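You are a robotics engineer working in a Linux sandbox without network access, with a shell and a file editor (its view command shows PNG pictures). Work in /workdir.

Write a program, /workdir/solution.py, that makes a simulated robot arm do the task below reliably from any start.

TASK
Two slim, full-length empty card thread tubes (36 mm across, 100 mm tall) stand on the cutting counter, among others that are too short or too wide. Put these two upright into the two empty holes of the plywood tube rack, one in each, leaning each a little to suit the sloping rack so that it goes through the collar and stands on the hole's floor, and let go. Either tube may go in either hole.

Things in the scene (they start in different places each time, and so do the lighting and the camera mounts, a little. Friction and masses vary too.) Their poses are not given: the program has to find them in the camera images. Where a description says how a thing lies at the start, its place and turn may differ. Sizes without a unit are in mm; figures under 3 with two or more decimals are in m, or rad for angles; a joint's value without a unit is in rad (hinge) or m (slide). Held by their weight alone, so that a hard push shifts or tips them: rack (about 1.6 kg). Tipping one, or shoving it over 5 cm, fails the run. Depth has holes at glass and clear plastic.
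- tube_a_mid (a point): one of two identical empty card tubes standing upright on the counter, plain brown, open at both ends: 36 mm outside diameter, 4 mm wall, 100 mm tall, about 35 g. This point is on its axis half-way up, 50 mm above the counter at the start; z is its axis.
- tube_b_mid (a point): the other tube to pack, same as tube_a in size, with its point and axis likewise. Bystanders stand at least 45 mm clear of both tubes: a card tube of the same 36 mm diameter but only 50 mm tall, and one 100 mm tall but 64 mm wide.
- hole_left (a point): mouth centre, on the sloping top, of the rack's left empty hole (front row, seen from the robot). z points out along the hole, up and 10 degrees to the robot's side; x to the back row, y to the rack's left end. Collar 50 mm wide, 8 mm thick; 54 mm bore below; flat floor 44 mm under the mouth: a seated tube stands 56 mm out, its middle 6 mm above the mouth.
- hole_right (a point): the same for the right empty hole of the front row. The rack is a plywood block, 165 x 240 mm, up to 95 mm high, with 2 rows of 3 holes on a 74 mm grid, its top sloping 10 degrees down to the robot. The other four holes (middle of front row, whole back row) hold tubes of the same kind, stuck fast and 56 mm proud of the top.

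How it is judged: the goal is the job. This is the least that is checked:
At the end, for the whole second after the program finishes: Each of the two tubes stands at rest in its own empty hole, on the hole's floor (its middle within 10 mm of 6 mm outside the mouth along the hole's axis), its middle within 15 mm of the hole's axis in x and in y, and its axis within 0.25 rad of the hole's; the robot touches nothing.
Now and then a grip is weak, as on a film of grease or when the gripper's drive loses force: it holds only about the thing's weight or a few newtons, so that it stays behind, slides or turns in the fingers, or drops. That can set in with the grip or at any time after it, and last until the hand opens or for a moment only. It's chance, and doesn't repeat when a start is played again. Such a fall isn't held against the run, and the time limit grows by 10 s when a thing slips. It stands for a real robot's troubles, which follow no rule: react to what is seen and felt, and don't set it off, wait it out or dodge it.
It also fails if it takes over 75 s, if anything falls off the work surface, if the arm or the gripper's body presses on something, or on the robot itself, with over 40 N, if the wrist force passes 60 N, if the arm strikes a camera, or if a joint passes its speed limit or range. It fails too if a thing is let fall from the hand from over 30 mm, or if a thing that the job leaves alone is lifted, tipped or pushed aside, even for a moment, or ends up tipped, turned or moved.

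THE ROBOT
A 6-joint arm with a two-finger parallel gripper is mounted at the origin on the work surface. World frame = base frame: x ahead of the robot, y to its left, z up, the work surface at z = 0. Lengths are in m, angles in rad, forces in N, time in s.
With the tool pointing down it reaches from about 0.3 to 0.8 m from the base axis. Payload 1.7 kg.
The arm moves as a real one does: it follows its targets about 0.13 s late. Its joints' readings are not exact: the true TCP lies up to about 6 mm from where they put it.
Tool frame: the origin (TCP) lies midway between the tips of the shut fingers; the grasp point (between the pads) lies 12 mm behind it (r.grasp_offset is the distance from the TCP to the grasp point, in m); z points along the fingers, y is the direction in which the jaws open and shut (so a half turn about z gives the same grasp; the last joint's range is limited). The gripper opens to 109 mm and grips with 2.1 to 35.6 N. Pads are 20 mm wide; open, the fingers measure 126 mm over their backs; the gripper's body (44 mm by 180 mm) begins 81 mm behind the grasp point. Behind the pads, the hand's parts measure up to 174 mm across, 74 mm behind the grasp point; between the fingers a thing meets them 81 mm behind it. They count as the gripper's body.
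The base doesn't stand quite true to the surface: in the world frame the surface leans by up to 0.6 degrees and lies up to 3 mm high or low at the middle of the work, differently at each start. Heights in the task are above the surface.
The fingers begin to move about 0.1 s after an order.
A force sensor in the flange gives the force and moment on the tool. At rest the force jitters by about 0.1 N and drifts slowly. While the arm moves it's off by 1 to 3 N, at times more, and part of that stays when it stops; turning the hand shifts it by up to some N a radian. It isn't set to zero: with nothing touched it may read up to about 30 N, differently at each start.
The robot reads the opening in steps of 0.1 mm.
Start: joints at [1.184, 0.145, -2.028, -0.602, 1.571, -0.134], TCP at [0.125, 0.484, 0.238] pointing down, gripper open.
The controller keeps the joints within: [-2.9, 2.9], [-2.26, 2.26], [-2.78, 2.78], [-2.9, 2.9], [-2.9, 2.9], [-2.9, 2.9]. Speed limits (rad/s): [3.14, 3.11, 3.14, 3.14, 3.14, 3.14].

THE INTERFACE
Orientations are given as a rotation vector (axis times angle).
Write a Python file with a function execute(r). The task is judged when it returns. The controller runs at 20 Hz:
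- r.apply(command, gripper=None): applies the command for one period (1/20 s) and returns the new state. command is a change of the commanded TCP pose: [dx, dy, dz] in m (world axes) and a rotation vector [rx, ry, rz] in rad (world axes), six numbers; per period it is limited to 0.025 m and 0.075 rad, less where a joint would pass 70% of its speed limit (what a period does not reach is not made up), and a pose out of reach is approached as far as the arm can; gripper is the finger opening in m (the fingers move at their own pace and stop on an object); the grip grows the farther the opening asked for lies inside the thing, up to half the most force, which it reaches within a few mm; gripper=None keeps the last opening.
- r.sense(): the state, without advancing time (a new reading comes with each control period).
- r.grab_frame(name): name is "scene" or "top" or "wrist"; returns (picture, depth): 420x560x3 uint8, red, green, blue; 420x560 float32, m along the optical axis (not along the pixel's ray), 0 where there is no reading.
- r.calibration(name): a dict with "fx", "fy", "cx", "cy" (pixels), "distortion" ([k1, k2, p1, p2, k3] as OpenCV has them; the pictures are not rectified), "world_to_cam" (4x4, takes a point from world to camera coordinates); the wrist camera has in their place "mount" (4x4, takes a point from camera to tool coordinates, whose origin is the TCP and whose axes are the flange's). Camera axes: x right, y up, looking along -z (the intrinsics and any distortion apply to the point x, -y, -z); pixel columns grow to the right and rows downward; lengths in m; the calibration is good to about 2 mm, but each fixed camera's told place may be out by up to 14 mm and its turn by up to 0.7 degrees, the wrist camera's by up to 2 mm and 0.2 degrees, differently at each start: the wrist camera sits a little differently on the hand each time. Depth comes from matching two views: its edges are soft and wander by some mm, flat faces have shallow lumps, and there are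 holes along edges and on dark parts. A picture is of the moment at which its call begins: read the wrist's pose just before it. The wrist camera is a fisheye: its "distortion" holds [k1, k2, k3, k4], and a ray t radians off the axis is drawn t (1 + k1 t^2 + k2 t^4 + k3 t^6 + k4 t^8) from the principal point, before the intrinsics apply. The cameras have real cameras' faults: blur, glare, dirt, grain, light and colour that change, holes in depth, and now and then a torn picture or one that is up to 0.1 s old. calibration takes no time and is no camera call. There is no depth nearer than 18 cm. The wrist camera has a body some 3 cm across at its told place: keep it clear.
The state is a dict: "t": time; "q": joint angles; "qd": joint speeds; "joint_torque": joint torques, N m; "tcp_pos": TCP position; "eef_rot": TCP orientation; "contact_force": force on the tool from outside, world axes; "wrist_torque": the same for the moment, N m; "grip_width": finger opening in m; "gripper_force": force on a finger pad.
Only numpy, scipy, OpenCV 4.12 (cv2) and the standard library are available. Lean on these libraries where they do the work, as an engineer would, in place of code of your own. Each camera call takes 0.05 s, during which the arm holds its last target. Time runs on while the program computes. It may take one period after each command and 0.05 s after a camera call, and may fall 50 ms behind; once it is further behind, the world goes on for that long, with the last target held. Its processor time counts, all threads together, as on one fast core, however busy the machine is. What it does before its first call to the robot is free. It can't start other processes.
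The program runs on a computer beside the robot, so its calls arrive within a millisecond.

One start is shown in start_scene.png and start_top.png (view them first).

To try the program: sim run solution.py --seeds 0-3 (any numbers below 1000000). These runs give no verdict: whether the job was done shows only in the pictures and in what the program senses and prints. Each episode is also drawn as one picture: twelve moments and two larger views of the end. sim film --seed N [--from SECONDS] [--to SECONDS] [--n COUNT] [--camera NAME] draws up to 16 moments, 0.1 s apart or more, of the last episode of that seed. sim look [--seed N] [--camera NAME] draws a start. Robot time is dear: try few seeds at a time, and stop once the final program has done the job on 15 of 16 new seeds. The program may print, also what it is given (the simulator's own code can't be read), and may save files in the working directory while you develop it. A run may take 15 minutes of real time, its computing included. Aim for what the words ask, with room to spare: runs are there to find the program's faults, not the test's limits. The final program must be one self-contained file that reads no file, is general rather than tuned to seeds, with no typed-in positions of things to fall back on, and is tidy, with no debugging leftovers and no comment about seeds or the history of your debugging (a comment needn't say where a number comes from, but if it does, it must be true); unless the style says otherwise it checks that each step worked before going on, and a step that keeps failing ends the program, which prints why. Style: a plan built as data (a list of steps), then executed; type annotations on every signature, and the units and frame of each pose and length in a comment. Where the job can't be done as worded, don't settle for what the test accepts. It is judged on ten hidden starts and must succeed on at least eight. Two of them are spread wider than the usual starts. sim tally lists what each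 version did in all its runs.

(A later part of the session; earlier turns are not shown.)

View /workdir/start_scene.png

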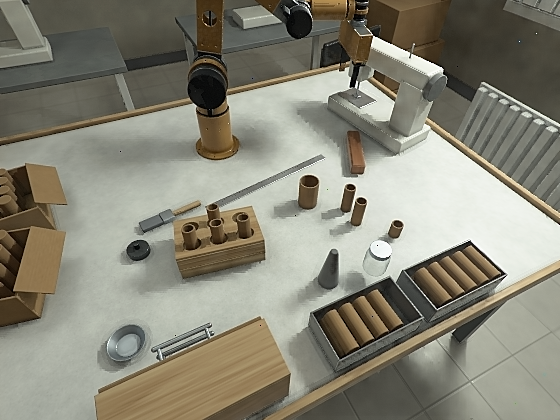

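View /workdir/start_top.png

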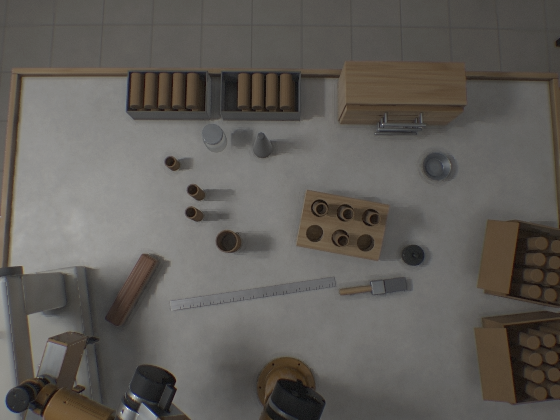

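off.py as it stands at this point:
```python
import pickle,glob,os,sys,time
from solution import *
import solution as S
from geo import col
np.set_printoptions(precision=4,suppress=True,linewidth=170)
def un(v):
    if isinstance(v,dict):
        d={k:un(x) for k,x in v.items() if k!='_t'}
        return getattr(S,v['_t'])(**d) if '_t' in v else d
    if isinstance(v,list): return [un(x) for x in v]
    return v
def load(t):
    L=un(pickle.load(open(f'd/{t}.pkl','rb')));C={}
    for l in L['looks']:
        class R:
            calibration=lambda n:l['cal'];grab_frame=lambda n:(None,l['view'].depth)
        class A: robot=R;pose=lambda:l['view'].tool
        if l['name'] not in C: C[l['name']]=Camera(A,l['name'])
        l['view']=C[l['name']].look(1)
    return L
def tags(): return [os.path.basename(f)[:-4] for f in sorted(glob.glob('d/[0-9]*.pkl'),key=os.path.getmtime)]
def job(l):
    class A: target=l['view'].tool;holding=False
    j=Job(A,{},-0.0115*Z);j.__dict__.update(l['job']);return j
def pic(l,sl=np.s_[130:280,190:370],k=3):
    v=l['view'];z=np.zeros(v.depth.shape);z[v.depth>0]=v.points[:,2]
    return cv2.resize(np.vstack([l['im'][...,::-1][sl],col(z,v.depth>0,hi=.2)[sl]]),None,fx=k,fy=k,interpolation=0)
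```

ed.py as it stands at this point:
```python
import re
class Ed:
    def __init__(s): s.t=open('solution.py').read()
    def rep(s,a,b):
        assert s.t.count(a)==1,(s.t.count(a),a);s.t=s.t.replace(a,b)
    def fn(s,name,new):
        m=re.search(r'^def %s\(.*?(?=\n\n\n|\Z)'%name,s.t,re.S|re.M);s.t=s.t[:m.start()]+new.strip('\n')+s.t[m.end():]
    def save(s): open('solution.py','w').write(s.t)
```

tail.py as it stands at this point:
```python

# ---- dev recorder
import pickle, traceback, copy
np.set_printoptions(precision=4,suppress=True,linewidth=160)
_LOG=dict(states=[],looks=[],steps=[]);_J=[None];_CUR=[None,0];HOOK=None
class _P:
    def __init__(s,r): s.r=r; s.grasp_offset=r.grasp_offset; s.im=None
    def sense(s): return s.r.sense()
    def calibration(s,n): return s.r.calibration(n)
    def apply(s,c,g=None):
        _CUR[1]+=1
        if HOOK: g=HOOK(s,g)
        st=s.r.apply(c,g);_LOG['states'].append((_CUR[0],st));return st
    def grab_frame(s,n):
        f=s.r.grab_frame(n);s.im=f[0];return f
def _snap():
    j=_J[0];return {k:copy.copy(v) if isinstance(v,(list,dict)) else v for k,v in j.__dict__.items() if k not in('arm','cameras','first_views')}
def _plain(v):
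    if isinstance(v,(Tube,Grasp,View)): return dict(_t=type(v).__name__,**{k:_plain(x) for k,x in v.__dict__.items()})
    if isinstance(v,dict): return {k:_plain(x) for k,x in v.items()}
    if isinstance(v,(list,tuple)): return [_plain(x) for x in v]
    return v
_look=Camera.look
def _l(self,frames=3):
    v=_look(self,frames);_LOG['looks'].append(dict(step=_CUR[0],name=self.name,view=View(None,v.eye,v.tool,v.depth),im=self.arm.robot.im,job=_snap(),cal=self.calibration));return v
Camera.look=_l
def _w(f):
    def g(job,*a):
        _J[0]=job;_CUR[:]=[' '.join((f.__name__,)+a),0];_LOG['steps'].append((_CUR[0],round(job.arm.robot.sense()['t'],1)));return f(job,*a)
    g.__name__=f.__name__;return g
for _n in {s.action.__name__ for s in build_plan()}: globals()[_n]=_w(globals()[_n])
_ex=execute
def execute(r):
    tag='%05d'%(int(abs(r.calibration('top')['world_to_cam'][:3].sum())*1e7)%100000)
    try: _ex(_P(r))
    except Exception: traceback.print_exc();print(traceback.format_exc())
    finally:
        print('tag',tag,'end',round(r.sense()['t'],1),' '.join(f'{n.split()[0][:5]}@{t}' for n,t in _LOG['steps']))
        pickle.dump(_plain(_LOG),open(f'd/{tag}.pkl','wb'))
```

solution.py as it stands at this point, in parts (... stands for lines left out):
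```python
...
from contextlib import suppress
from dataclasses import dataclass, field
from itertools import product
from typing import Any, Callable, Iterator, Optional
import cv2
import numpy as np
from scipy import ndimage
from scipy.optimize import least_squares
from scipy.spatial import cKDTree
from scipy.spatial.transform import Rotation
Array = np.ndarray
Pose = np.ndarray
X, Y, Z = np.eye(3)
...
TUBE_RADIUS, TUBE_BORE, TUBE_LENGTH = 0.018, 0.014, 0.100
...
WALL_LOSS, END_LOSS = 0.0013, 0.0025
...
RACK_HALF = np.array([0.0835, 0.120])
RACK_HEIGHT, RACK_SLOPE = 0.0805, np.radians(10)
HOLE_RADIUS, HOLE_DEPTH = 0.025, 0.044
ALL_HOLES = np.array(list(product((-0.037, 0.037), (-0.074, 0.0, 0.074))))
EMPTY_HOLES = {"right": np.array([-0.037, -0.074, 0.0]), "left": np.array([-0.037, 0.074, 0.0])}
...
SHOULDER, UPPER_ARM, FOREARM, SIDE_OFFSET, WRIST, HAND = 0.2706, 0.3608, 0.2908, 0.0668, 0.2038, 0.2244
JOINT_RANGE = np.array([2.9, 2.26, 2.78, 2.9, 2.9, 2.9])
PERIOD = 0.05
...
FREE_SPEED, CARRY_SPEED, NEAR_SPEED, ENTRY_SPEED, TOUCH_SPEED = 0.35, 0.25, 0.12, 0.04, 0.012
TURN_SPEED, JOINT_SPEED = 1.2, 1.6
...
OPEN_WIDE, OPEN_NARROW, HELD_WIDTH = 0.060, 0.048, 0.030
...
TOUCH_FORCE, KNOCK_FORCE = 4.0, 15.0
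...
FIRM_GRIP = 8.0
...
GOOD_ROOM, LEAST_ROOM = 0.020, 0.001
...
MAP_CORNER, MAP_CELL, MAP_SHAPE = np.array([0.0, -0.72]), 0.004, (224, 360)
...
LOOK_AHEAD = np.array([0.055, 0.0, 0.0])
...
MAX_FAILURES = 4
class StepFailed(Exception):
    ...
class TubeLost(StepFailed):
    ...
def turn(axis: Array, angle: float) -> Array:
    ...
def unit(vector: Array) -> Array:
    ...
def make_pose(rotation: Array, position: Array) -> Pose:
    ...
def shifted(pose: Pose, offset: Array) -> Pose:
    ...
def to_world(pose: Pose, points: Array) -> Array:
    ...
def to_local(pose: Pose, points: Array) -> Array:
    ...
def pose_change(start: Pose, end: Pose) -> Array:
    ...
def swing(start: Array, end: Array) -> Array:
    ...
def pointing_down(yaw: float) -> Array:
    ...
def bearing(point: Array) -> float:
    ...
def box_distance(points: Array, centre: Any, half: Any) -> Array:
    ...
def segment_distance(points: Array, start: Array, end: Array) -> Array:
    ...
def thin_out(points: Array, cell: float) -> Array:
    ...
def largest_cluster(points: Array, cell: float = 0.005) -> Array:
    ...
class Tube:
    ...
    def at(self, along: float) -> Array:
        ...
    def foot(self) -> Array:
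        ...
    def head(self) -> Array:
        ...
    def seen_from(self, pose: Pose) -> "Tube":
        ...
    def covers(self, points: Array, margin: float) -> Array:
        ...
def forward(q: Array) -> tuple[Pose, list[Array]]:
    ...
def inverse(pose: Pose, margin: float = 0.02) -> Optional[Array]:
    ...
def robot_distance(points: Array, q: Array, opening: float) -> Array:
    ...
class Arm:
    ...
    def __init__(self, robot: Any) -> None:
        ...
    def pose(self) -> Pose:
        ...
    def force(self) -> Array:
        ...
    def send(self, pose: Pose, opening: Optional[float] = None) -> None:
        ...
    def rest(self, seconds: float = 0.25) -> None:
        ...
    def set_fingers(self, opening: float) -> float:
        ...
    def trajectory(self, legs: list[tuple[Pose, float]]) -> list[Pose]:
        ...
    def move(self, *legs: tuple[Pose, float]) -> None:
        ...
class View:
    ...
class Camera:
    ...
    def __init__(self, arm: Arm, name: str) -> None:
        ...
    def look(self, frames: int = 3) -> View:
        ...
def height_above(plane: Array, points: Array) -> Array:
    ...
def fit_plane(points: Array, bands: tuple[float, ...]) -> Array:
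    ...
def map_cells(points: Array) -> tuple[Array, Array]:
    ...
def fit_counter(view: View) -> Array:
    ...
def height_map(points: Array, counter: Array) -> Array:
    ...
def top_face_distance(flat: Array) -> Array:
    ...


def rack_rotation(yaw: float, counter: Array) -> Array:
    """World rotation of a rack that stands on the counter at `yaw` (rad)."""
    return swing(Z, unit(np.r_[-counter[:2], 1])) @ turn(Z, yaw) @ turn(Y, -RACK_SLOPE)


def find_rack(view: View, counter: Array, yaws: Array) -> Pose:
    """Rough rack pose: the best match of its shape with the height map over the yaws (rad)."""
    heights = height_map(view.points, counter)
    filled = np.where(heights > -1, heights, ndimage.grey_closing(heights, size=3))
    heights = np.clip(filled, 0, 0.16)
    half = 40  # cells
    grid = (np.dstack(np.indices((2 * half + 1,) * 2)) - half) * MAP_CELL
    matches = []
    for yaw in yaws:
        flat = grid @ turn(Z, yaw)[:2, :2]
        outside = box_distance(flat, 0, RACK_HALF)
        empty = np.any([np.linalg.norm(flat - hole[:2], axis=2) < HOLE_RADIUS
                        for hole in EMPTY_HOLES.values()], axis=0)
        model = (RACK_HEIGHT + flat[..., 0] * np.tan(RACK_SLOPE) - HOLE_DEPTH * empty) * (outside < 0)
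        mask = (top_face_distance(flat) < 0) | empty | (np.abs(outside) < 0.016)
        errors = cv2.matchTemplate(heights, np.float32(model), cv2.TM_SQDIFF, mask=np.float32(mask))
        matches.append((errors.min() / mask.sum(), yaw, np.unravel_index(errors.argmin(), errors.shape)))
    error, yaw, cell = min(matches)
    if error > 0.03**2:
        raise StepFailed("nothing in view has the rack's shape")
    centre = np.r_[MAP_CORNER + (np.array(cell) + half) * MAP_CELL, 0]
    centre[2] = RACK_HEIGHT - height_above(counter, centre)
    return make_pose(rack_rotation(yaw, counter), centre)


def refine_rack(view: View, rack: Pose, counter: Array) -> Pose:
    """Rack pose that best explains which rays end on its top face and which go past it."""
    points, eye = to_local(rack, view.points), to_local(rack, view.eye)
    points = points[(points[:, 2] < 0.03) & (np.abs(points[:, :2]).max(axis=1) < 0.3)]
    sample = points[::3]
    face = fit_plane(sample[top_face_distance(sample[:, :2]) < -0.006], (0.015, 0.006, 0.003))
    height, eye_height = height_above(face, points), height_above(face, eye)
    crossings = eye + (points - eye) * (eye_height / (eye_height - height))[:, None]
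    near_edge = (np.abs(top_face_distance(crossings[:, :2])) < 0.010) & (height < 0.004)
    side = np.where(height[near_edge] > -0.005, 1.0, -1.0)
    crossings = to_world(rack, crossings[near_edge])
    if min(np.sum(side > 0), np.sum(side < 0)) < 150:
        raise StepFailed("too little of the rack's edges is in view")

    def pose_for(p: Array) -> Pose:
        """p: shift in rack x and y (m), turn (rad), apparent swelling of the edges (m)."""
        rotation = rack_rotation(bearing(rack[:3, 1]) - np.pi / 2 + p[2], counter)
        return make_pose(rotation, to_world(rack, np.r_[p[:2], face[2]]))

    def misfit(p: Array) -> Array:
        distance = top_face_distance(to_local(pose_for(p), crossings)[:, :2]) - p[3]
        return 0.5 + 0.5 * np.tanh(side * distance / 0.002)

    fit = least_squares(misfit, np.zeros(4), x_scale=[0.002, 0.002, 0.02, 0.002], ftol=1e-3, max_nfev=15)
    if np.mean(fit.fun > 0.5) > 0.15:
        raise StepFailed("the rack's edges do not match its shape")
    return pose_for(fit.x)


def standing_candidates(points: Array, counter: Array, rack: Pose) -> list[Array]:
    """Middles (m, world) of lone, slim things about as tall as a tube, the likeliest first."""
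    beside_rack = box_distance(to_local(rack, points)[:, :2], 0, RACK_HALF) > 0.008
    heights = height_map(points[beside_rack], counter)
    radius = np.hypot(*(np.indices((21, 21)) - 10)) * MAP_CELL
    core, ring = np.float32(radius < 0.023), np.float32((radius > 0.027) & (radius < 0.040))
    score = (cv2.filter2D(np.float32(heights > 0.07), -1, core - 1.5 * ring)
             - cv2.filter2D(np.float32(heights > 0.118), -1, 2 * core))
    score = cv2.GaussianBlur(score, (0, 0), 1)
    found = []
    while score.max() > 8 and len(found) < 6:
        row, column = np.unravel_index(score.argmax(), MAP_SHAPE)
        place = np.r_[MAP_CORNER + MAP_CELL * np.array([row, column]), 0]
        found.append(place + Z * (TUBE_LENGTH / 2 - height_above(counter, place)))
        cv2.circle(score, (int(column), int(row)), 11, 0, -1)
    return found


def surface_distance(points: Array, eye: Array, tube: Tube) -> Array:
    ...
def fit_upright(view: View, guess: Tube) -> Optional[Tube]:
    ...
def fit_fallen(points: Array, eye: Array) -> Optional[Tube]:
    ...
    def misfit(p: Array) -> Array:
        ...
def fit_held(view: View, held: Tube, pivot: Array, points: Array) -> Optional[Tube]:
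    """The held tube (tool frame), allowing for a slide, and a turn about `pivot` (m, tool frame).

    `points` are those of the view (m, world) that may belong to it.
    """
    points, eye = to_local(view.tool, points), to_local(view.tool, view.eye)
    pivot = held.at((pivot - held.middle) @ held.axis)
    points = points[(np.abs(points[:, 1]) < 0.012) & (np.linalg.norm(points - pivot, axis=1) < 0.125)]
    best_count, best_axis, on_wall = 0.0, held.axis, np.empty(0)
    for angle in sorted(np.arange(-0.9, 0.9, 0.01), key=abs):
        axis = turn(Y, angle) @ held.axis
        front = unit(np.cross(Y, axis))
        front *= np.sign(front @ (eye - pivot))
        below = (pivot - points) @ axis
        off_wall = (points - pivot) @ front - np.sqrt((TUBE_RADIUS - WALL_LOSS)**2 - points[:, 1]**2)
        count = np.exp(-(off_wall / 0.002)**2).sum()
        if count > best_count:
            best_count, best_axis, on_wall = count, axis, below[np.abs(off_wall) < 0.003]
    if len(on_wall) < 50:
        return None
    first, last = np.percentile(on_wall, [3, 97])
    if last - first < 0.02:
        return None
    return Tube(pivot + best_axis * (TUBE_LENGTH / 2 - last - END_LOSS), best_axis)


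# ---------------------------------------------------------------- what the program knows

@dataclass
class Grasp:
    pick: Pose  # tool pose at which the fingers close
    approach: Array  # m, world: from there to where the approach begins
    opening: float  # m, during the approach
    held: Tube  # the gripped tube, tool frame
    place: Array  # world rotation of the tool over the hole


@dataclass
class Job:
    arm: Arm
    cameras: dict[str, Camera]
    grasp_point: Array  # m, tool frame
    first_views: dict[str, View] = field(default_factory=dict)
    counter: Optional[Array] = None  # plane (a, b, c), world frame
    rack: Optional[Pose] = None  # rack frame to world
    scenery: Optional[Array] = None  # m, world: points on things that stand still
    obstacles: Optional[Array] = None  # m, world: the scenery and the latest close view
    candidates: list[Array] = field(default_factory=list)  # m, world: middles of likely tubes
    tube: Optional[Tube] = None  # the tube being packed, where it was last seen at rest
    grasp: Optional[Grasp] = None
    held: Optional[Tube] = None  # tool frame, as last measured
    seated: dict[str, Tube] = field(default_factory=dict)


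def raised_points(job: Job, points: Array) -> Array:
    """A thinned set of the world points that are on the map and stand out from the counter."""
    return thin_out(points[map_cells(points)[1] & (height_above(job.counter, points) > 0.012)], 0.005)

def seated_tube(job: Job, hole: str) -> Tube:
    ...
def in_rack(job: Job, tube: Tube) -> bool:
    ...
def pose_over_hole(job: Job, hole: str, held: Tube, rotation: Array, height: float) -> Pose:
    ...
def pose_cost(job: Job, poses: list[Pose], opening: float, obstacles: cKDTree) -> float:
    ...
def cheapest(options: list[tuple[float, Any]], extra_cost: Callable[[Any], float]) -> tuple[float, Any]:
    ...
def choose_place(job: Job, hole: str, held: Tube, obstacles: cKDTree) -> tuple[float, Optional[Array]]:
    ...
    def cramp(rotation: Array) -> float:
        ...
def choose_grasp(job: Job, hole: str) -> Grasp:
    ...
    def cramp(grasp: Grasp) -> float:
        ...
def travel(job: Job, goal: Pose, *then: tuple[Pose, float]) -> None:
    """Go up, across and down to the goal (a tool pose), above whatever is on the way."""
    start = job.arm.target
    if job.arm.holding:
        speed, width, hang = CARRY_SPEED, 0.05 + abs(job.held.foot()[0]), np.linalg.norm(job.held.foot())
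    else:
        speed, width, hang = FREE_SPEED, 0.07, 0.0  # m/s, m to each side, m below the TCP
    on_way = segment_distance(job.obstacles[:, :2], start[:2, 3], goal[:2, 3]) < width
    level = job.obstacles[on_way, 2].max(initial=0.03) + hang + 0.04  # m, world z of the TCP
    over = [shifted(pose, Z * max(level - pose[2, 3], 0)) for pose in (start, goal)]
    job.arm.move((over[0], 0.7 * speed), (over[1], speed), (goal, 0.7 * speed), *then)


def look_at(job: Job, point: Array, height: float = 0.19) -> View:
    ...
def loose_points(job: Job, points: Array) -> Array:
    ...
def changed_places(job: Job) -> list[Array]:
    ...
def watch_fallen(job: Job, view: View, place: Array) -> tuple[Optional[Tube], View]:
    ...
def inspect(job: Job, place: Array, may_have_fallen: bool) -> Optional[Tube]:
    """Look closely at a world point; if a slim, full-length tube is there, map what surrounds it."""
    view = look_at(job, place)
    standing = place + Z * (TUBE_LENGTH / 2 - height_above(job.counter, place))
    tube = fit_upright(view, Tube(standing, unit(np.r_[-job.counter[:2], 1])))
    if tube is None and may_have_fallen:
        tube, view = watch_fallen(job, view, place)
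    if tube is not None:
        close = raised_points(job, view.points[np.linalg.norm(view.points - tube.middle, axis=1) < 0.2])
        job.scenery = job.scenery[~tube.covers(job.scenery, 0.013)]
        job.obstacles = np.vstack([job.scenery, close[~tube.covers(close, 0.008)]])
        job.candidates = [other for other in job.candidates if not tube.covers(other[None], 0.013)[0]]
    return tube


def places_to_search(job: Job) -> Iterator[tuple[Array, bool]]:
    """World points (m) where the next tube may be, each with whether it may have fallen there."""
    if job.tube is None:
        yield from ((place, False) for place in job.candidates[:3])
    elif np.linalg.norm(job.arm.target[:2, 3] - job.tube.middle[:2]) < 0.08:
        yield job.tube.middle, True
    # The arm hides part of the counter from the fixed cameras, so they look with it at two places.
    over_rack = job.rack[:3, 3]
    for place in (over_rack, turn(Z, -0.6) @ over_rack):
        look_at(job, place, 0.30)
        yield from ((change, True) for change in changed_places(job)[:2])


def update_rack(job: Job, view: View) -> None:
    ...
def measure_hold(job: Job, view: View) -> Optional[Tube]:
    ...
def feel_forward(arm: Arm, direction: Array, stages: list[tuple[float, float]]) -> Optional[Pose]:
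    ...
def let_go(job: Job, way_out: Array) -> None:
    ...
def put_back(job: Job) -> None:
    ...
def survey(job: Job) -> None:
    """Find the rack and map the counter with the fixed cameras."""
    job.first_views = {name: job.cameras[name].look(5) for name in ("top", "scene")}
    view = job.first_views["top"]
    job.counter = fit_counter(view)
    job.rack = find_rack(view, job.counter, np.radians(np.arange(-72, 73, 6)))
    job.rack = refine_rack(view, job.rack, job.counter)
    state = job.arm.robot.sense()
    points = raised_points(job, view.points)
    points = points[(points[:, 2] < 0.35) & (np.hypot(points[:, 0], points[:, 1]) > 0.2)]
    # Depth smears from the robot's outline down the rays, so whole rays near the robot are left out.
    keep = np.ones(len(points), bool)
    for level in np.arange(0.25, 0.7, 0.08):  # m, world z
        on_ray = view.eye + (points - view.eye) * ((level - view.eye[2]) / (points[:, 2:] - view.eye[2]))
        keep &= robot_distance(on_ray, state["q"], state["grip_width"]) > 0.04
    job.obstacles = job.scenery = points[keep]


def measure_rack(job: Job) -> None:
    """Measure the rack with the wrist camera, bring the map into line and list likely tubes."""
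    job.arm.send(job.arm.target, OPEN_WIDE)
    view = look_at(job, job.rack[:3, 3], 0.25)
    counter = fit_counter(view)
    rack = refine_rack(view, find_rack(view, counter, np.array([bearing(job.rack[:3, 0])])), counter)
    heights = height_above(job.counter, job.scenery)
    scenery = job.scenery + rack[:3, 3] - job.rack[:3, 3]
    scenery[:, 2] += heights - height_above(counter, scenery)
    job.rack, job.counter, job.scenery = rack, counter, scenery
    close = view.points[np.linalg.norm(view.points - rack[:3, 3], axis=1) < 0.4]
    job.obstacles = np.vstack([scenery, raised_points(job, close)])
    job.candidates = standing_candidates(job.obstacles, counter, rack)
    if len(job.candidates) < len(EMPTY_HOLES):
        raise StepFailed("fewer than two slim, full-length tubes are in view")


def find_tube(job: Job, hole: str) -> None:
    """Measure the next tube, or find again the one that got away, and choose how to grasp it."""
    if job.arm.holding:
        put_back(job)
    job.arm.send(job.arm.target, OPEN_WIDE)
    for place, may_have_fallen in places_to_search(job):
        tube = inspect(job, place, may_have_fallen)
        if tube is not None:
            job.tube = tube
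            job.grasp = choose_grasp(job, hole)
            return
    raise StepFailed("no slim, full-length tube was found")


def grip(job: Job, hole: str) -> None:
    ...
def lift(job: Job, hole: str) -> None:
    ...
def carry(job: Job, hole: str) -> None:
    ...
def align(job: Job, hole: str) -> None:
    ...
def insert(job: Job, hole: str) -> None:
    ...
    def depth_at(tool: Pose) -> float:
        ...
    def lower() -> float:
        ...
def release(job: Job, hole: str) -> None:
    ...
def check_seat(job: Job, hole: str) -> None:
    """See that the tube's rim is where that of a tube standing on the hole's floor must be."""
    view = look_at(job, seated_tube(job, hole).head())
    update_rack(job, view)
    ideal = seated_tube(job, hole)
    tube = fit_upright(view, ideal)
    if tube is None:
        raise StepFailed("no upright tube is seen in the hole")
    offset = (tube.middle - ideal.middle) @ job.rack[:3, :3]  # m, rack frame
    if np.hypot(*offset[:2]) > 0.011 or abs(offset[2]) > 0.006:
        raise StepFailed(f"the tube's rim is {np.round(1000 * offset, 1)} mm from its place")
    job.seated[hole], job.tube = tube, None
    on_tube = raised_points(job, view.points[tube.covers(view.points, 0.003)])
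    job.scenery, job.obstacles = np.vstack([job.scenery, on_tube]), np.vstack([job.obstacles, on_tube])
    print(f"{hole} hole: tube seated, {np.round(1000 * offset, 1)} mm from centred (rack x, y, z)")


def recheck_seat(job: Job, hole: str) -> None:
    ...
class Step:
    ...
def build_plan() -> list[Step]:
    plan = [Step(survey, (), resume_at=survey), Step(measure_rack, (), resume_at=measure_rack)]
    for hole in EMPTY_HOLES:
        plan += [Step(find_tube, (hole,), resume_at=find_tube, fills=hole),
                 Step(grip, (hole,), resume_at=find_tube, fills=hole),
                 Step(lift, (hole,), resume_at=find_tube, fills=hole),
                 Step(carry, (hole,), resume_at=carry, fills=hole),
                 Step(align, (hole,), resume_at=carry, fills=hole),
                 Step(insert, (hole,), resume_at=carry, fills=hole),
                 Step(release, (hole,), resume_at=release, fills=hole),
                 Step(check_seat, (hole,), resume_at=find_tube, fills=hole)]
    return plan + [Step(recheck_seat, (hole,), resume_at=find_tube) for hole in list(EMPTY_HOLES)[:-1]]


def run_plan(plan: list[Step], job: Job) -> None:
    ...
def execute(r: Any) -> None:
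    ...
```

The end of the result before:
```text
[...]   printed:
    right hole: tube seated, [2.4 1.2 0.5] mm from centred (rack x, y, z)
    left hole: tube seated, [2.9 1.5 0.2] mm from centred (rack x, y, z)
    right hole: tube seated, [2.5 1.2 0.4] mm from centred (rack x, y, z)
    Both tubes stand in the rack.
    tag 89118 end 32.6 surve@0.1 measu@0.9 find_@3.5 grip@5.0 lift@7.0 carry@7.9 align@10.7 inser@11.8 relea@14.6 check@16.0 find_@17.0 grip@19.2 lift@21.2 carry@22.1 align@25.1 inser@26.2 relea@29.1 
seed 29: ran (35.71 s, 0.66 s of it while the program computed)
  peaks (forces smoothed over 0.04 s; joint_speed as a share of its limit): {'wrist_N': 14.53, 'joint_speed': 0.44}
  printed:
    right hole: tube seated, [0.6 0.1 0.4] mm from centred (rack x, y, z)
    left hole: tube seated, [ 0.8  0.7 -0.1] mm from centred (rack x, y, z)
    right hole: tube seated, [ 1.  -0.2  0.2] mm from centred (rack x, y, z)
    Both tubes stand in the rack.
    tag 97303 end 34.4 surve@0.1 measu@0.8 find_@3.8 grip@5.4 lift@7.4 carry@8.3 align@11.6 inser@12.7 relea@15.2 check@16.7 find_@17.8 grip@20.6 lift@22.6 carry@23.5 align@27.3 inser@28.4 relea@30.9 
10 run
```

```bash
cd /workdir; cat > salv.py <<'E'
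import pickle
for t in ('72346','71493'):
    u=pickle._Unpickler(open(f'd/{t}.pkl','rb'))
    try: u.load();continue
    except Exception as e: pass
    looks=[v for v in u.memo.values() if isinstance(v,dict) and 'cal' in v and 'step' in v]
    pickle.dump(dict(looks=looks[:14],states=[],steps=[]),open(f'd/{t}.pkl','wb'))
E
python3 salv.py; python3 -c "
from off import *
ims=[]
for t in ('72346','71493'):
    L=load(t);print(L['looks'][3]['job']['candidates'])
    for i,l in enumerate(L['looks']): print(i,l['step'],l['name'],l['view'].tool[:3,3])
    ims.append(np.hstack([pic(L['looks'][0],np.s_[110:260,140:320],2)]+[pic(l,np.s_[100:250,190:370],2) for l in L['looks'] if l['step'].startswith('find') and l['name']=='wrist'][:4]))
cv2.imwrite('m.png',np.vstack(ims))
"
```

View /workdir/m.png

```text
[array([0.384 , 0.372 , 0.0517]), array([0.848 , 0.276 , 0.0595]), array([ 0.848 , -0.004 ,  0.0594]), array([0.756 , 0.228 , 0.0579]), array([0.848 , 0.456 , 0.0595]), array([0.464 , 0.068 , 0.0529])]
0 survey top [0.1249 0.4837 0.2377]
1 survey scene [0.125  0.4839 0.2379]
2 measure_rack wrist [ 0.5641 -0.1706  0.2463]
3 find_tube right wrist [0.3447 0.3328 0.1915]
4 lift right wrist [0.3827 0.3765 0.0874]
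5 align right wrist [ 0.5743 -0.2812  0.1815]
6 align right wrist [ 0.5768 -0.2804  0.1477]
7 check_seat right wrist [ 0.5328 -0.2574  0.2127]
8 find_tube left wrist [0.76   0.2466 0.1991]
9 find_tube left wrist [ 0.793  -0.002   0.1996]
10 find_tube left wrist [0.7039 0.2111 0.1968]
11 find_tube left wrist [ 0.5793 -0.1883  0.3057]
12 find_tube left top [ 0.5794 -0.1887  0.3061]
13 find_tube left scene [ 0.5792 -0.1894  0.3063]
[array([0.556 , 0.092 , 0.0515]), array([0.74  , 0.164 , 0.0512]), array([0.852 , 0.136 , 0.0518]), array([0.472 , 0.22  , 0.0498]), array([0.84  , 0.46  , 0.0481]), array([0.488 , 0.272 , 0.0492])]
0 survey top [0.1249 0.4837 0.2377]
1 survey scene [0.1248 0.4837 0.2377]
2 measure_rack wrist [ 0.5014 -0.2047  0.2424]
3 find_tube right wrist [0.5023 0.0826 0.1929]
4 lift right wrist [0.5591 0.0927 0.0842]
5 align right wrist [ 0.5066 -0.2982  0.183 ]
6 align right wrist [ 0.5077 -0.2993  0.1493]
7 check_seat right wrist [ 0.4613 -0.2731  0.2119]
8 find_tube left wrist [0.6862 0.1534 0.1942]
9 find_tube left wrist [0.7974 0.1285 0.1905]
10 find_tube left wrist [0.4238 0.1963 0.1922]
11 find_tube left wrist [ 0.5129 -0.2056  0.3053]
12 find_tube left top [ 0.5131 -0.2059  0.306 ]
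13 find_tube left scene [ 0.5131 -0.2065  0.3057]
```

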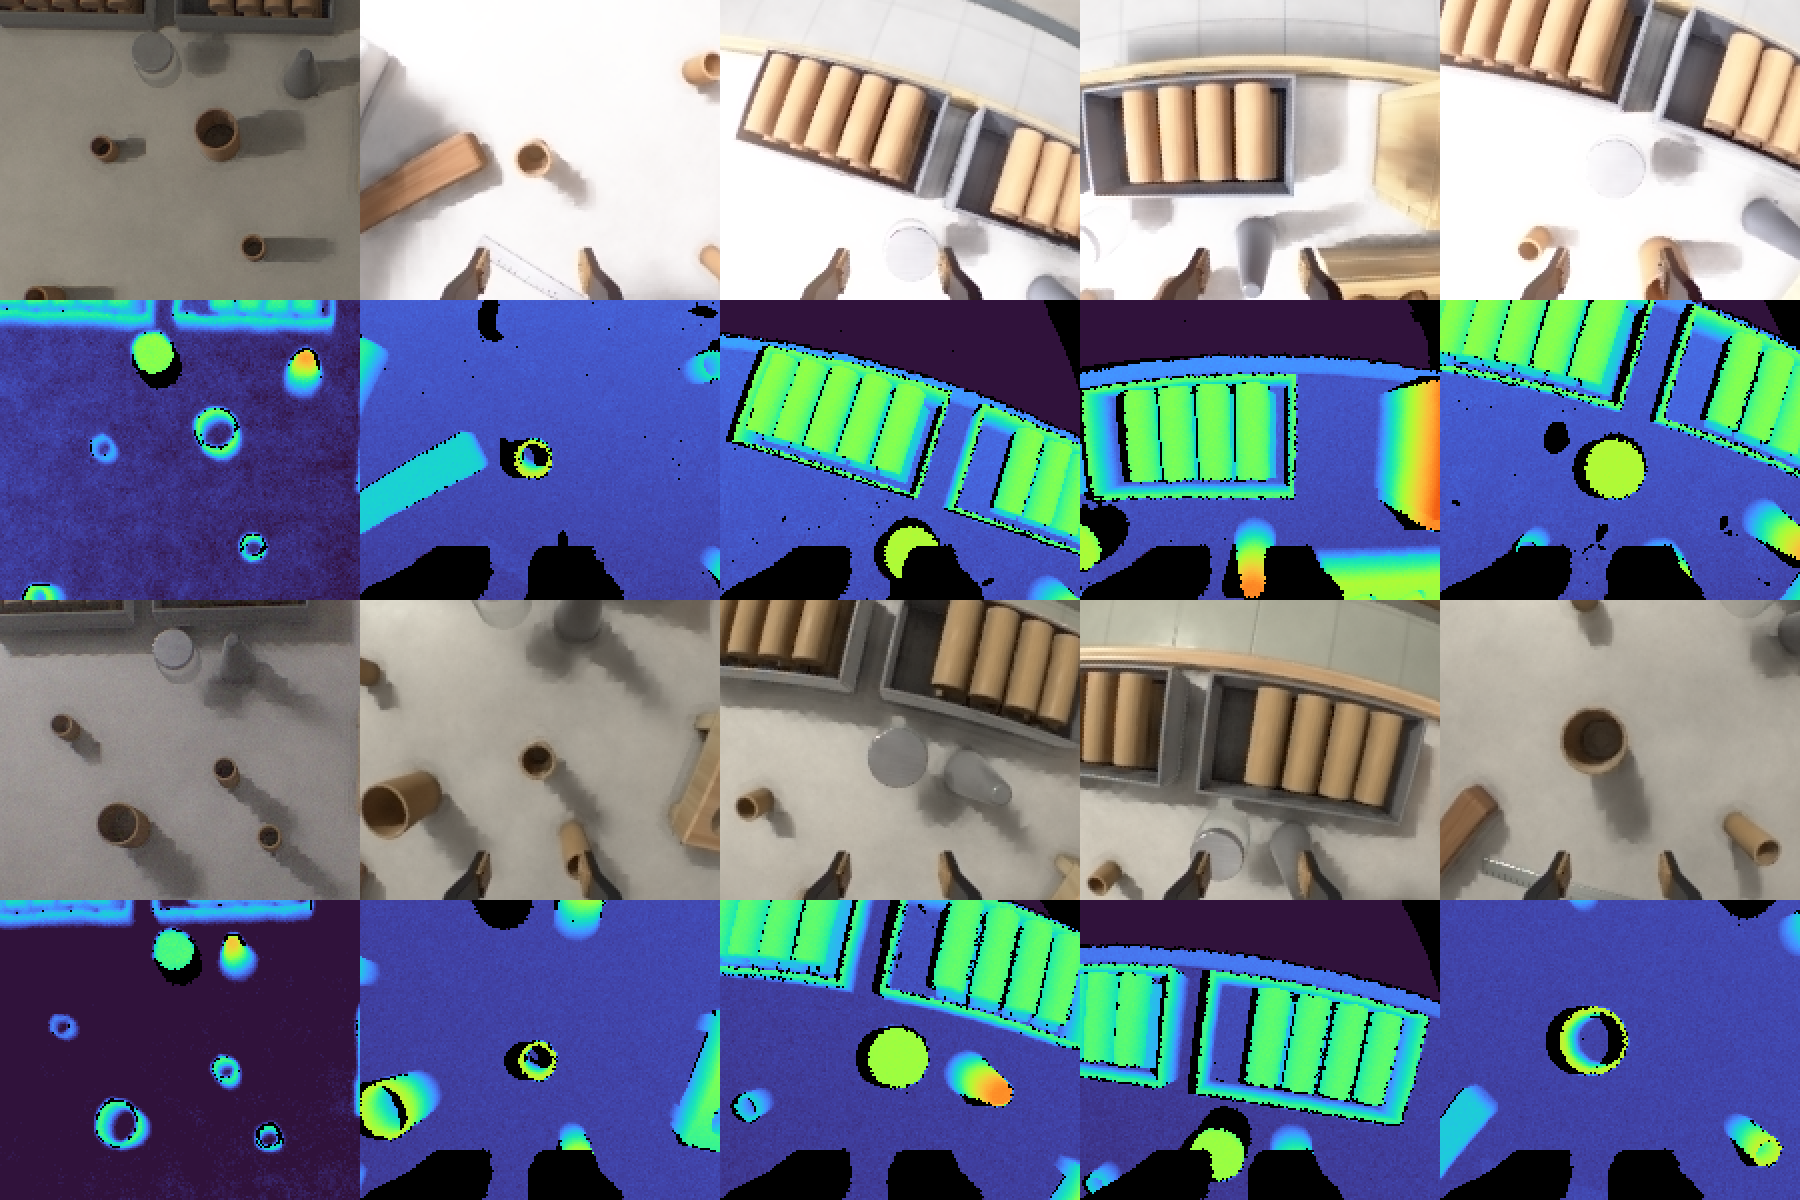

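```bash
cd /workdir; python3 - <<'E'
from ed import Ed
e=Ed()
e.fn('standing_candidates','''
def standing_candidates(clouds: list[Array], counter: Array, rack: Pose) -> list[Array]:
    """Middles (m, world) of lone, slim things about as tall as a tube, the likeliest first.

    Each cloud (world points from one camera) has a vote: a thin rim shows poorly from straight above.
    """
    radius = np.hypot(*(np.indices((27, 27)) - 13)) * MAP_CELL
    core, ring = np.float32(radius < 0.023), np.float32((radius > 0.026) & (radius < 0.050))
    score = np.zeros(MAP_SHAPE, np.float32)
    for points in clouds:
        beside_rack = box_distance(to_local(rack, points)[:, :2], 0, RACK_HALF) > 0.010
        heights = height_map(points[beside_rack], counter)
        vote = (cv2.filter2D(np.float32(heights > 0.062), -1, core - 1.5 * ring)
                - cv2.filter2D(np.float32(heights > 0.112), -1, 4 * core))
        score += ndimage.maximum_filter(vote, size=2)
    score = cv2.GaussianBlur(score, (0, 0), 1)
    found = []
    while score.max() > 3 and len(found) < 8:
        row, column = np.unravel_index(score.argmax(), MAP_SHAPE)
        place = np.r_[MAP_CORNER + MAP_CELL * np.array([row, column]), 0]
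        found.append(place + Z * (TUBE_LENGTH / 2 - height_above(counter, place)))
        cv2.circle(score, (int(column), int(row)), 11, 0, -1)
    return found
'''.replace("score += ndimage.maximum_filter(vote, size=2)","score += vote"))
e.rep('''def standing_candidates(''','''def registered(points: Array, seen: tuple[Array, Pose], true: tuple[Array, Pose]) -> Array:
    """A fixed camera's world points, moved so that the (counter, rack) it saw match the true ones."""
    moved = points + true[1][:3, 3] - seen[1][:3, 3]
    moved[:, 2] += height_above(seen[0], points) - height_above(true[0], moved)
    return moved


def standing_candidates(''')
e.fn('measure_rack','''
def measure_rack(job: Job) -> None:
    """Measure the counter and the rack with the wrist camera and bring the map into line."""
    job.arm.send(job.arm.target, OPEN_WIDE)
    view = look_at(job, job.rack[:3, 3], 0.25)
    counter = fit_counter(view)
    rack = refine_rack(view, find_rack(view, counter, np.array([bearing(job.rack[:3, 0])])), counter)
    job.scenery = registered(job.scenery, (job.counter, job.rack), (counter, rack))
    job.rack, job.counter = rack, counter
    job.close_view = raised_points(job, view.points[np.linalg.norm(view.points - rack[:3, 3], axis=1) < 0.4])


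def list_tubes(job: Job) -> None:
    """List the places where a slim, full-length tube seems to stand."""
    clouds = [job.scenery, job.close_view]
    view = job.first_views["scene"]
    counter = fit_counter(view)
    near_rack = view.points[np.linalg.norm(view.points - job.rack[:3, 3], axis=1) < 0.2]
    rack = find_rack(near_rack, counter, np.array([bearing(job.rack[:3, 0])]))
    clouds.append(raised_points(job, registered(view.points, (counter, rack), (job.counter, job.rack))))
    job.candidates = standing_candidates(clouds, job.counter, job.rack)
    if len(job.candidates) < len(EMPTY_HOLES):
        raise StepFailed("fewer than two slim, full-length tubes are in view")
''')
e.rep("def find_rack(view: View,","def find_rack(points: Array,")
e.rep('''with the height map over the yaws (rad)."""
    heights = height_map(view.points, counter)''','''with the world points, over the yaws (rad)."""
    heights = height_map(points, counter)''')
e.rep('''    heights = np.clip(filled, 0, 0.16)
''','''    heights, seen = np.clip(filled, 0, 0.16), np.float32(filled > -1)
''')
e.rep('''        errors = cv2.matchTemplate(heights, np.float32(model), cv2.TM_SQDIFF, mask=np.float32(mask))
''','''        # The squared height error where the map was seen, and a fixed error where it was not.
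        terms = [(heights**2 + (1 - seen) * 0.03**2, mask), (heights, -2 * model * mask), (seen, model**2 * mask)]
        errors = sum(cv2.matchTemplate(image, np.float32(kernel), cv2.TM_CCORR) for image, kernel in terms)
''')
e.rep('''    error, yaw, cell = min(matches)
    if error > 0.03**2:''','''    error, yaw, cell = min(matches)
    if error > 0.027**2:''')
e.rep("find_rack(view, counter, np","find_rack(view.points, counter, np")
e.rep("find_rack(view, job.counter, np","find_rack(view.points, job.counter, np")
e.rep("    obstacles: Optional[Array] = None  # m, world: the scenery and the latest close view\n","    close_view: Array = field(default_factory=lambda: np.empty((0, 3)))  # m, world: the same, seen close up\n")
e.rep('''    seated: dict[str, Tube] = field(default_factory=dict)
''','''    seated: dict[str, Tube] = field(default_factory=dict)

    @property
    def obstacles(self) -> Array:
        """Every point (m, world) that the robot must keep clear of."""
        return np.vstack([self.scenery, self.close_view])
''')
e.rep("job.obstacles = np.vstack([job.scenery, close[~tube.covers(close, 0.008)]])","job.close_view = close[~tube.covers(close, 0.008)]")
e.rep("job.obstacles = job.scenery = points[keep]","job.scenery = points[keep]")
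e.rep("job.scenery, job.obstacles = np.vstack([job.scenery, on_tube]), np.vstack([job.obstacles, on_tube])","job.scenery = np.vstack([job.scenery, on_tube])")
e.rep("[Step(survey, (), resume_at=survey), Step(measure_rack, (), resume_at=measure_rack)]","[Step(survey, (), resume_at=survey),\n            Step(measure_rack, (), resume_at=measure_rack),\n            Step(list_tubes, (), resume_at=measure_rack)]")
e.rep('''        yield from ((place, False) for place in job.candidates[:3])
''','''        yield from ((place, False) for place in list(job.candidates))
''')
e.rep('''        tube = inspect(job, place, may_have_fallen)
        if tube is not None:
            job.tube''','''        tube = inspect(job, place, may_have_fallen)
        if tube is not None:
            job.tube''')
e.save()
E
cat > t1.py <<'E'
from off import *
src=open('solution.py').read().replace("        found.append(place + Z","        SC.append(int(score.max()));found.append(place + Z").replace("    error, yaw, cell = min(matches)\n","    error, yaw, cell = min(matches);ER.append(round(float(error)**.5*1000))\n").replace("    if np.mean(fit.fun > 0.5) > 0.15","    ER.append(round(float(np.mean(fit.fun>.5)),2))\n    if np.mean(fit.fun > 0.5) > 0.15")
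exec(src,S.__dict__)
for t in tags():
    L=load(t);K=L['looks'];S.SC=[];S.ER=[]
    class C:
        def __init__(s,v): s.v=v
        def look(s,n=3): return s.v
    class A:
        target=K[0]['view'].tool;holding=False;send=lambda *a:0;move=lambda *a:0
        class robot: sense=lambda:dict(q=inverse(K[0]['view'].tool),grip_width=.109)
    j=S.Job(A,{n:C(K[i]['view']) for i,n in enumerate(('top','scene','wrist'))},-.0115*Z)
    t0=time.process_time()
    try: S.survey(j);S.measure_rack(j);S.list_tubes(j)
    except S.StepFailed as e: print(e)
    T=[l['job']['tube'].middle for l in K if l['step'].startswith('lift') and l['job']['tube'].axis[2]>.999]
    print(t,round(time.process_time()-t0,1),S.ER,S.SC,np.array(j.candidates)[:3,:2].round(2).tolist(),[round(1000*min(np.linalg.norm(c-m) for c in j.candidates[:2])) for m in T],j.rack[:2,3].round(2))
E
OMP_NUM_THREADS=1 python3 t1.py
```

```text
07212 0.5 [19, 0.09, 21, 0.05, 27] [102, 100] [[0.53, 0.11], [0.54, 0.24]] [4, 4] [ 0.58 -0.1 ]
38910 0.5 [16, 0.11, 21, 0.05, 25] [115, 87] [[0.56, 0.11], [0.4, 0.34]] [4, 3] [ 0.48 -0.05]
04256 0.5 [20, 0.09, 20, 0.04, 25] [94, 68] [[0.5, 0.14], [0.55, 0.3]] [5, 5] [ 0.57 -0.22]
38046 0.5 [18, 0.1, 22, 0.04, 25] [70, 66] [[0.49, 0.43], [0.57, 0.38]] [8, 8] [ 0.6  -0.19]
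nothing in view has the rack's shape
Traceback (most recent call last):
  File "/workdir/t1.py", line 17, in <module>
    print(t,round(time.process_time()-t0,1),S.ER,S.SC,np.array(j.candidates)[:3,:2].round(2).tolist(),[round(1000*min(np.linalg.norm(c-m) for c in j.candidates[:2])) for m in T],j.rack[:2,3].round(2))
                                                      ~~~~~~~~~~~~~~~~~~~~~~^^^^^^^
IndexError: too many indices for array: array is 1-dimensional, but 2 were indexed
```

```bash
cd /workdir; python3 - <<'E'
from ed import Ed
e=Ed()
e.rep('''    error, yaw, cell = min(matches)
    if error > 0.027**2:
        raise StepFailed("nothing in view has the rack's shape")
''','''    _, yaw, cell = min(matches)
''')
e.rep("> 0.5) > 0.15","> 0.5) > 0.22")
e.save()
E
sed -i 's/replace("    error, yaw, cell/replace("    _, yaw, cell/; s/> 0.15/> 0.22/g' t1.py; OMP_NUM_THREADS=1 python3 t1.py
```

```text
07212 0.5 [19, 0.09, 21, 0.05, 27] [102, 100] [[0.53, 0.11], [0.54, 0.24]] [4, 4] [ 0.58 -0.1 ]
38910 0.5 [16, 0.11, 21, 0.05, 25] [115, 87] [[0.56, 0.11], [0.4, 0.34]] [4, 3] [ 0.48 -0.05]
04256 0.5 [20, 0.09, 20, 0.04, 25] [94, 68] [[0.5, 0.14], [0.55, 0.3]] [5, 5] [ 0.57 -0.22]
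38046 0.5 [18, 0.1, 22, 0.04, 25] [70, 66] [[0.49, 0.43], [0.57, 0.38]] [8, 8] [ 0.6  -0.19]
71803 0.5 [21, 0.1, 20, 0.03, 27] [63, 61] [[0.57, 0.24], [0.49, 0.19]] [6, 7, 6] [ 0.49 -0.28]
11245 0.5 [19, 0.08, 21, 0.04, 26] [85, 60] [[0.6, 0.24], [0.46, 0.23]] [6, 8] [ 0.63 -0.21]
00186 0.5 [17, 0.09, 19, 0.05, 26] [97, 80] [[0.66, 0.04], [0.54, 0.33]] [2, 11] [ 0.47 -0.18]
64146 0.5 [17, 0.07, 21, 0.05, 25] [115, 91] [[0.64, 0.31], [0.51, 0.16]] [1, 3] [ 0.47 -0.04]
52243 0.5 [16, 0.09, 21, 0.04, 26] [96, 96] [[0.6, 0.18], [0.43, 0.18]] [5, 5] [ 0.56 -0.07]
18465 0.5 [19, 0.07, 21, 0.04, 25] [74, 72] [[0.5, 0.04], [0.64, 0.3]] [4, 3] [ 0.61 -0.13]
07331 0.5 [18, 0.08, 21, 0.04, 25] [117, 72] [[0.66, 0.1], [0.53, 0.41]] [3, 7] [ 0.6  -0.16]
50067 0.5 [20, 0.1, 21, 0.04, 26] [100, 75] [[0.61, 0.08], [0.53, 0.29]] [5, 6, 6] [ 0.6  -0.25]
39101 0.5 [20, 0.07, 22, 0.04, 26] [106, 71] [[0.64, 0.07], [0.46, 0.25]] [3, 5, 6] [ 0.64 -0.17]
14352 0.5 [18, 0.09, 20, 0.04, 25] [112, 106] [[0.7, 0.11], [0.56, 0.23]] [3, 1] [ 0.63 -0.13]
52049 0.5 [19, 0.09, 21, 0.05, 26] [108, 103] [[0.63, 0.19], [0.48, 0.13]] [4, 5] [ 0.47 -0.08]
89118 0.5 [18, 0.08, 20, 0.05, 25] [114, 76] [[0.62, 0.25], [0.37, 0.41]] [4, 8] [0.63 0.  ]
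97303 0.5 [19, 0.09, 21, 0.03, 26] [100, 84] [[0.52, 0.04], [0.55, 0.42]] [7, 9] [ 0.46 -0.23]
72346 0.5 [21, 0.09, 22, 0.04, 28] [65, 56] [[0.38, 0.37], [0.46, 0.07]] [10] [ 0.63 -0.21]
71493 0.5 [20, 0.09, 21, 0.03, 26] [116, 51] [[0.56, 0.09], [0.46, 0.03]] [3] [ 0.56 -0.23]
```

```bash
cd /workdir; python3 - <<'E'
from ed import Ed
e=Ed()
e.rep('''        vote = (cv2.filter2D(np.float32(heights > 0.062), -1, core - 1.5 * ring)
                - cv2.filter2D(np.float32(heights > 0.112), -1, 4 * core))
        score += vote
''','''        tall, too_tall = np.float32(heights > 0.062), np.float32(heights > 0.112)
        against = cv2.filter2D(tall, -1, ring) + 3 * cv2.filter2D(too_tall, -1, core)
        score += cv2.filter2D(tall, -1, core) * np.exp(-against / 20)
''')
e.rep("while score.max() > 3 and len(found) < 8","while score.max() > 2 and len(found) < 6")
e.rep('''        close = raised_points(job, view.points[np.linalg.norm(view.points - tube.middle, axis=1) < 0.2])
        job.scenery = job.scenery[~tube.covers(job.scenery, 0.013)]
        job.close_view = close[~tube.covers(close, 0.008)]
''','''        close = view.points[np.linalg.norm(view.points - tube.middle, axis=1) < 0.22]
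        earlier = job.close_view[~tube.covers(job.close_view, 0.016)]
        job.close_view = raised_points(job, np.vstack([close[~tube.covers(close, 0.008)], earlier]))
        job.scenery = job.scenery[~tube.covers(job.scenery, 0.020)]
''')
e.rep("job.obstacles[on_way, 2].max(initial=0.03)","job.obstacles[on_way, 2].max(initial=TUBE_LENGTH)")
e.t=e.t.replace("close_view","close_ups")
e.save()
t=open('tail.py').read()
t=t.replace("    if isinstance(v,dict): return {k:_plain","    if isinstance(v,np.ndarray) and v.dtype==float and v.size>999: return v.astype(np.float32)\n    if isinstance(v,dict): return {k:_plain").replace("pickle.dump(","_LOG['looks']=_LOG['looks'][:28];pickle.dump(")
open('tail.py','w').write(t)
E
OMP_NUM_THREADS=1 python3 t1.py | cut -c1-130
python3 -c "
from off import *
for t in ('50067','39101'):
    L=load(t);last=None
    for n,s in L['states']:
        k=(n,round(s['grip_width'],3),round(s['gripper_force']))
        if k!=last and 'left' in n and 21<s['t']<27: print(round(s['t'],2),k,s['gripper_force'])
        last=k
    for l in L['looks']:
        if l['step']=='lift left': print(l['job']['held'],measure_hold(job(l),l['view']))
"
cat solution.py tail.py > dev.py; for s in 24-25 1-2; do sim run dev.py --seeds $s | cut -c1-160; done
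```

```text
07212 0.5 [19, 0.09, 21, 0.05, 27] [100, 98, 32, 20, 13, 9] [[0.53, 0.11], [0.54, 0.24], [0.45, 0.26]] [4, 4] [ 0.58 -0.1 ]
38910 0.5 [16, 0.11, 21, 0.05, 25] [113, 87, 19, 17, 15, 10] [[0.56, 0.11], [0.4, 0.34], [0.64, 0.28]] [4, 3] [ 0.48 -0.05]
04256 0.5 [20, 0.09, 20, 0.04, 25] [91, 66, 13, 11, 11, 8] [[0.5, 0.14], [0.55, 0.3], [0.48, 0.3]] [5, 5] [ 0.57 -0.22]
38046 0.5 [18, 0.1, 22, 0.04, 25] [69, 66, 35, 21, 15, 8] [[0.5, 0.43], [0.57, 0.38], [0.76, 0.16]] [7, 7] [ 0.6  -0.19]
71803 0.5 [21, 0.1, 20, 0.03, 27] [61, 59, 13, 12, 11, 10] [[0.57, 0.24], [0.49, 0.19], [0.82, 0.18]] [6, 7, 6] [ 0.49 -0.28]
11245 0.5 [19, 0.08, 21, 0.04, 26] [84, 58, 13, 12, 8, 6] [[0.6, 0.24], [0.46, 0.23], [0.5, 0.34]] [6, 8] [ 0.63 -0.21]
00186 0.5 [17, 0.09, 19, 0.05, 26] [96, 76, 14, 13, 11, 10] [[0.66, 0.04], [0.54, 0.33], [0.8, 0.19]] [2, 11] [ 0.47 -0.18]
64146 0.5 [17, 0.07, 21, 0.05, 25] [112, 91, 21, 15, 15, 13] [[0.64, 0.31], [0.51, 0.16], [0.74, 0.17]] [1, 3] [ 0.47 -0.04]
52243 0.5 [16, 0.09, 21, 0.04, 26] [96, 95, 18, 15, 14, 10] [[0.43, 0.18], [0.6, 0.18], [0.76, 0.19]] [5, 3] [ 0.56 -0.07]
18465 0.5 [19, 0.07, 21, 0.04, 25] [73, 67, 22, 20, 12, 12] [[0.5, 0.04], [0.64, 0.3], [0.74, 0.17]] [5, 3] [ 0.61 -0.13]
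07331 0.5 [18, 0.08, 21, 0.04, 25] [112, 68, 39, 13, 11, 9] [[0.66, 0.1], [0.53, 0.41], [0.73, 0.21]] [3, 7] [ 0.6  -0.16]
50067 0.5 [20, 0.1, 21, 0.04, 26] [98, 71, 13, 10, 8, 8] [[0.61, 0.08], [0.53, 0.29], [0.48, 0.12]] [5, 6, 6] [ 0.6  -0.25]
39101 0.5 [20, 0.07, 22, 0.04, 26] [104, 66, 20, 20, 16, 13] [[0.64, 0.07], [0.46, 0.25], [0.53, 0.15]] [3, 5, 6] [ 0.64 -0.17]
14352 0.5 [18, 0.09, 20, 0.04, 25] [108, 105, 21, 16, 13, 9] [[0.7, 0.11], [0.56, 0.23], [0.75, 0.22]] [3, 1] [ 0.63 -0.13]
52049 0.5 [19, 0.09, 21, 0.05, 26] [105, 101, 41, 20, 9, 6] [[0.63, 0.19], [0.48, 0.13], [0.75, 0.18]] [4, 5] [ 0.47 -0.08]
89118 0.5 [18, 0.08, 20, 0.05, 25] [111, 72, 23, 16, 16, 12] [[0.62, 0.25], [0.37, 0.41], [0.72, 0.31]] [4, 8] [0.63 0.  ]
97303 0.5 [19, 0.09, 21, 0.03, 26] [98, 80, 15, 13, 11, 7] [[0.52, 0.04], [0.55, 0.42], [0.44, 0.33]] [7, 9] [ 0.46 -0.23]
72346 0.5 [21, 0.09, 22, 0.04, 28] [63, 54, 18, 17, 12, 11] [[0.38, 0.37], [0.46, 0.07], [0.66, 0.14]] [10] [ 0.63 -0.21]
71493 0.5 [20, 0.09, 21, 0.03, 26] [112, 49, 12, 11, 11, 8] [[0.56, 0.09], [0.46, 0.03], [0.74, 0.16]] [5] [ 0.56 -0.23]
22.15 ('grip left', 0.06, 0) 0.0
23.8 ('grip left', 0.057, 0) 0.0
23.85 ('grip left', 0.05, 0) 0.0
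23.9 ('grip left', 0.043, 0) 0.0
23.95 ('grip left', 0.036, 18) 18.052186762597557
24.1 ('lift left', 0.036, 18) 17.800175618401326
24.15 ('lift left', 0.035, 10) 9.991603047674289
24.2 ('lift left', 0.035, 4) 4.443438581729424
25.0 ('find_tube left', 0.035, 4) 3.985211950930534
26.15 ('find_tube left', 0.038, 0) 0.0
26.2 ('find_tube left', 0.044, 0) 0.0
26.25 ('find_tube left', 0.047, 0) 0.0
26.35 ('find_tube left', 0.048, 0) 0.0
Tube(middle=array([-0.0006,  0.    ,  0.0096]), axis=array([ 0.,  0., -1.])) Tube(middle=array([0.    , 0.    , 0.0093]), axis=array([-0.03  ,  0.    , -0.9996]))
Tube(middle=array([-0.0005,  0.    ,  0.0095]), axis=array([ 0.,  0., -1.])) Tube(middle=array([-0.0005,  0.    ,  0.0097]), axis=array([-0.,  0., -1.]))
21.55 ('grip left', 0.057, 0) 0.0
21.6 ('grip left', 0.05, 0) 0.0
21.65 ('grip left', 0.043, 0) 0.0
21.7 ('grip left', 0.036, 18) 18.0898592791155
21.85 ('lift left', 0.036, 18) 17.790421274053188
21.9 ('lift left', 0.035, 10) 9.991628613788635
21.95 ('lift left', 0.035, 2) 2.0217829713510582
22.0 ('lift left', 0.035, 1) 1.3767443286269554
22.75 ('find_tube left', 0.035, 1) 1.311579820994666
23.9 ('find_tube left', 0.038, 0) 0.0
23.95 ('find_tube left', 0.044, 0) 0.0
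24.0 ('find_tube left', 0.047, 0) 0.0
24.1 ('find_tube left', 0.048, 0) 0.0
25.45 ('find_tube left', 0.051, 0) 0.0
25.5 ('find_tube left', 0.057, 0) 0.0
25.55 ('find_tube left', 0.059, 0) 0.0
25.6 ('find_tube left', 0.06, 0) 0.0
26.49 ('grip left', 0.06, 0) 0.0
Tube(middle=array([0.0031, 0.    , 0.0092]), axis=array([-0.1736,  0.    , -0.9848])) Tube(middle=array([0.0064, 0.    , 0.0237]), axis=array([-0.1933,  0.    , -0.9811]))
Tube(middle=array([0.0032, 0.    , 0.0092]), axis=array([-0.1736,  0.    , -0.9848])) Tube(middle=array([0.0037, 0.    , 0.0099]), axis=array([-0.1933,  0.    , -0.9811]))
seed 24: ran (36.48 s, 0.88 s of it while the program computed)
  peaks (forces smoothed over 0.04 s; joint_speed as a share of its limit): {'wrist_N': 8.83, 'joint_speed': 0.36}
  printed:
    right hole: tube seated, [0.4 0.1 0.2] mm from centred (rack x, y, z)
    left hole: tube seated, [ 1.6  0.8 -0.2] mm from centred (rack x, y, z)
    right hole: tube seated, [ 0.5 -0.   0.1] mm from centred (rack x, y, z)
    Both tubes stand in the rack.
    tag 72346 end 35.2 surve@0.1 measu@0.8 list_@3.9 find_@4.0 grip@6.5 lift@8.5 carry@9.4 align@14.0 inser@15.1 relea@17.6 check@19.1 find_@20.3 grip@22.3 lift
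seed 25: ran (35.06 s, 0.86 s of it while the program computed)
  peaks (forces smoothed over 0.04 s; joint_speed as a share of its limit): {'wrist_N': 10.76, 'joint_speed': 0.46}
  printed:
    right hole: tube seated, [-1.  -1.1  0.5] mm from centred (rack x, y, z)
    left hole: tube seated, [0.8 0.1 0.5] mm from centred (rack x, y, z)
    right hole: tube seated, [-0.4 -1.2  0.4] mm from centred (rack x, y, z)
    Both tubes stand in the rack.
    tag 71493 end 33.8 surve@0.1 measu@0.8 list_@3.8 find_@3.9 grip@5.7 lift@7.7 carry@8.6 align@12.0 inser@13.2 relea@15.7 check@17.2 find_@19.3 grip@21.2 lift
seed 24 drawn, picture: /workdir/pics/film_31_24.png
seed 25 drawn, picture: /workdir/pics/film_31_25.png
2 run
seed 1: ran (35.06 s, 1.06 s of it while the program computed)
  peaks (forces smoothed over 0.04 s; joint_speed as a share of its limit): {'wrist_N': 7.79, 'joint_speed': 0.35}
  printed:
    right hole: tube seated, [ 0.3 -0.   0.5] mm from centred (rack x, y, z)
    left hole: tube seated, [ 1.1 -0.9  0.3] mm from centred (rack x, y, z)
    right hole: tube seated, [-0.   0.2  0.4] mm from centred (rack x, y, z)
    Both tubes stand in the rack.
    tag 79943 end 33.8 surve@0.1 measu@0.9 list_@3.7 find_@3.8 grip@5.5 lift@7.6 carry@8.5 align@11.7 inser@12.9 relea@15.6 check@17.2 find_@18.5 grip@20.3 lift
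seed 2: ran (37.18 s, 0.88 s of it while the program computed)
  peaks (forces smoothed over 0.04 s; joint_speed as a share of its limit): {'wrist_N': 11.85, 'joint_speed': 0.36}
  printed:
    right hole: tube seated, [ 3.  -0.6  0. ] mm from centred (rack x, y, z)
    left hole: tube seated, [0.8 0.4 0.1] mm from centred (rack x, y, z)
    right hole: tube seated, [ 2.8 -0.4  0.1] mm from centred (rack x, y, z)
    Both tubes stand in the rack.
    tag 18119 end 35.9 surve@0.1 measu@0.8 list_@3.8 find_@3.9 grip@5.8 lift@7.8 carry@8.8 align@12.2 inser@13.3 relea@16.0 check@17.4 find_@19.0 grip@21.7 lift
seed 1 drawn, picture: /workdir/pics/film_33_1.png
seed 2 drawn, picture: /workdir/pics/film_33_2.png
2 run
```

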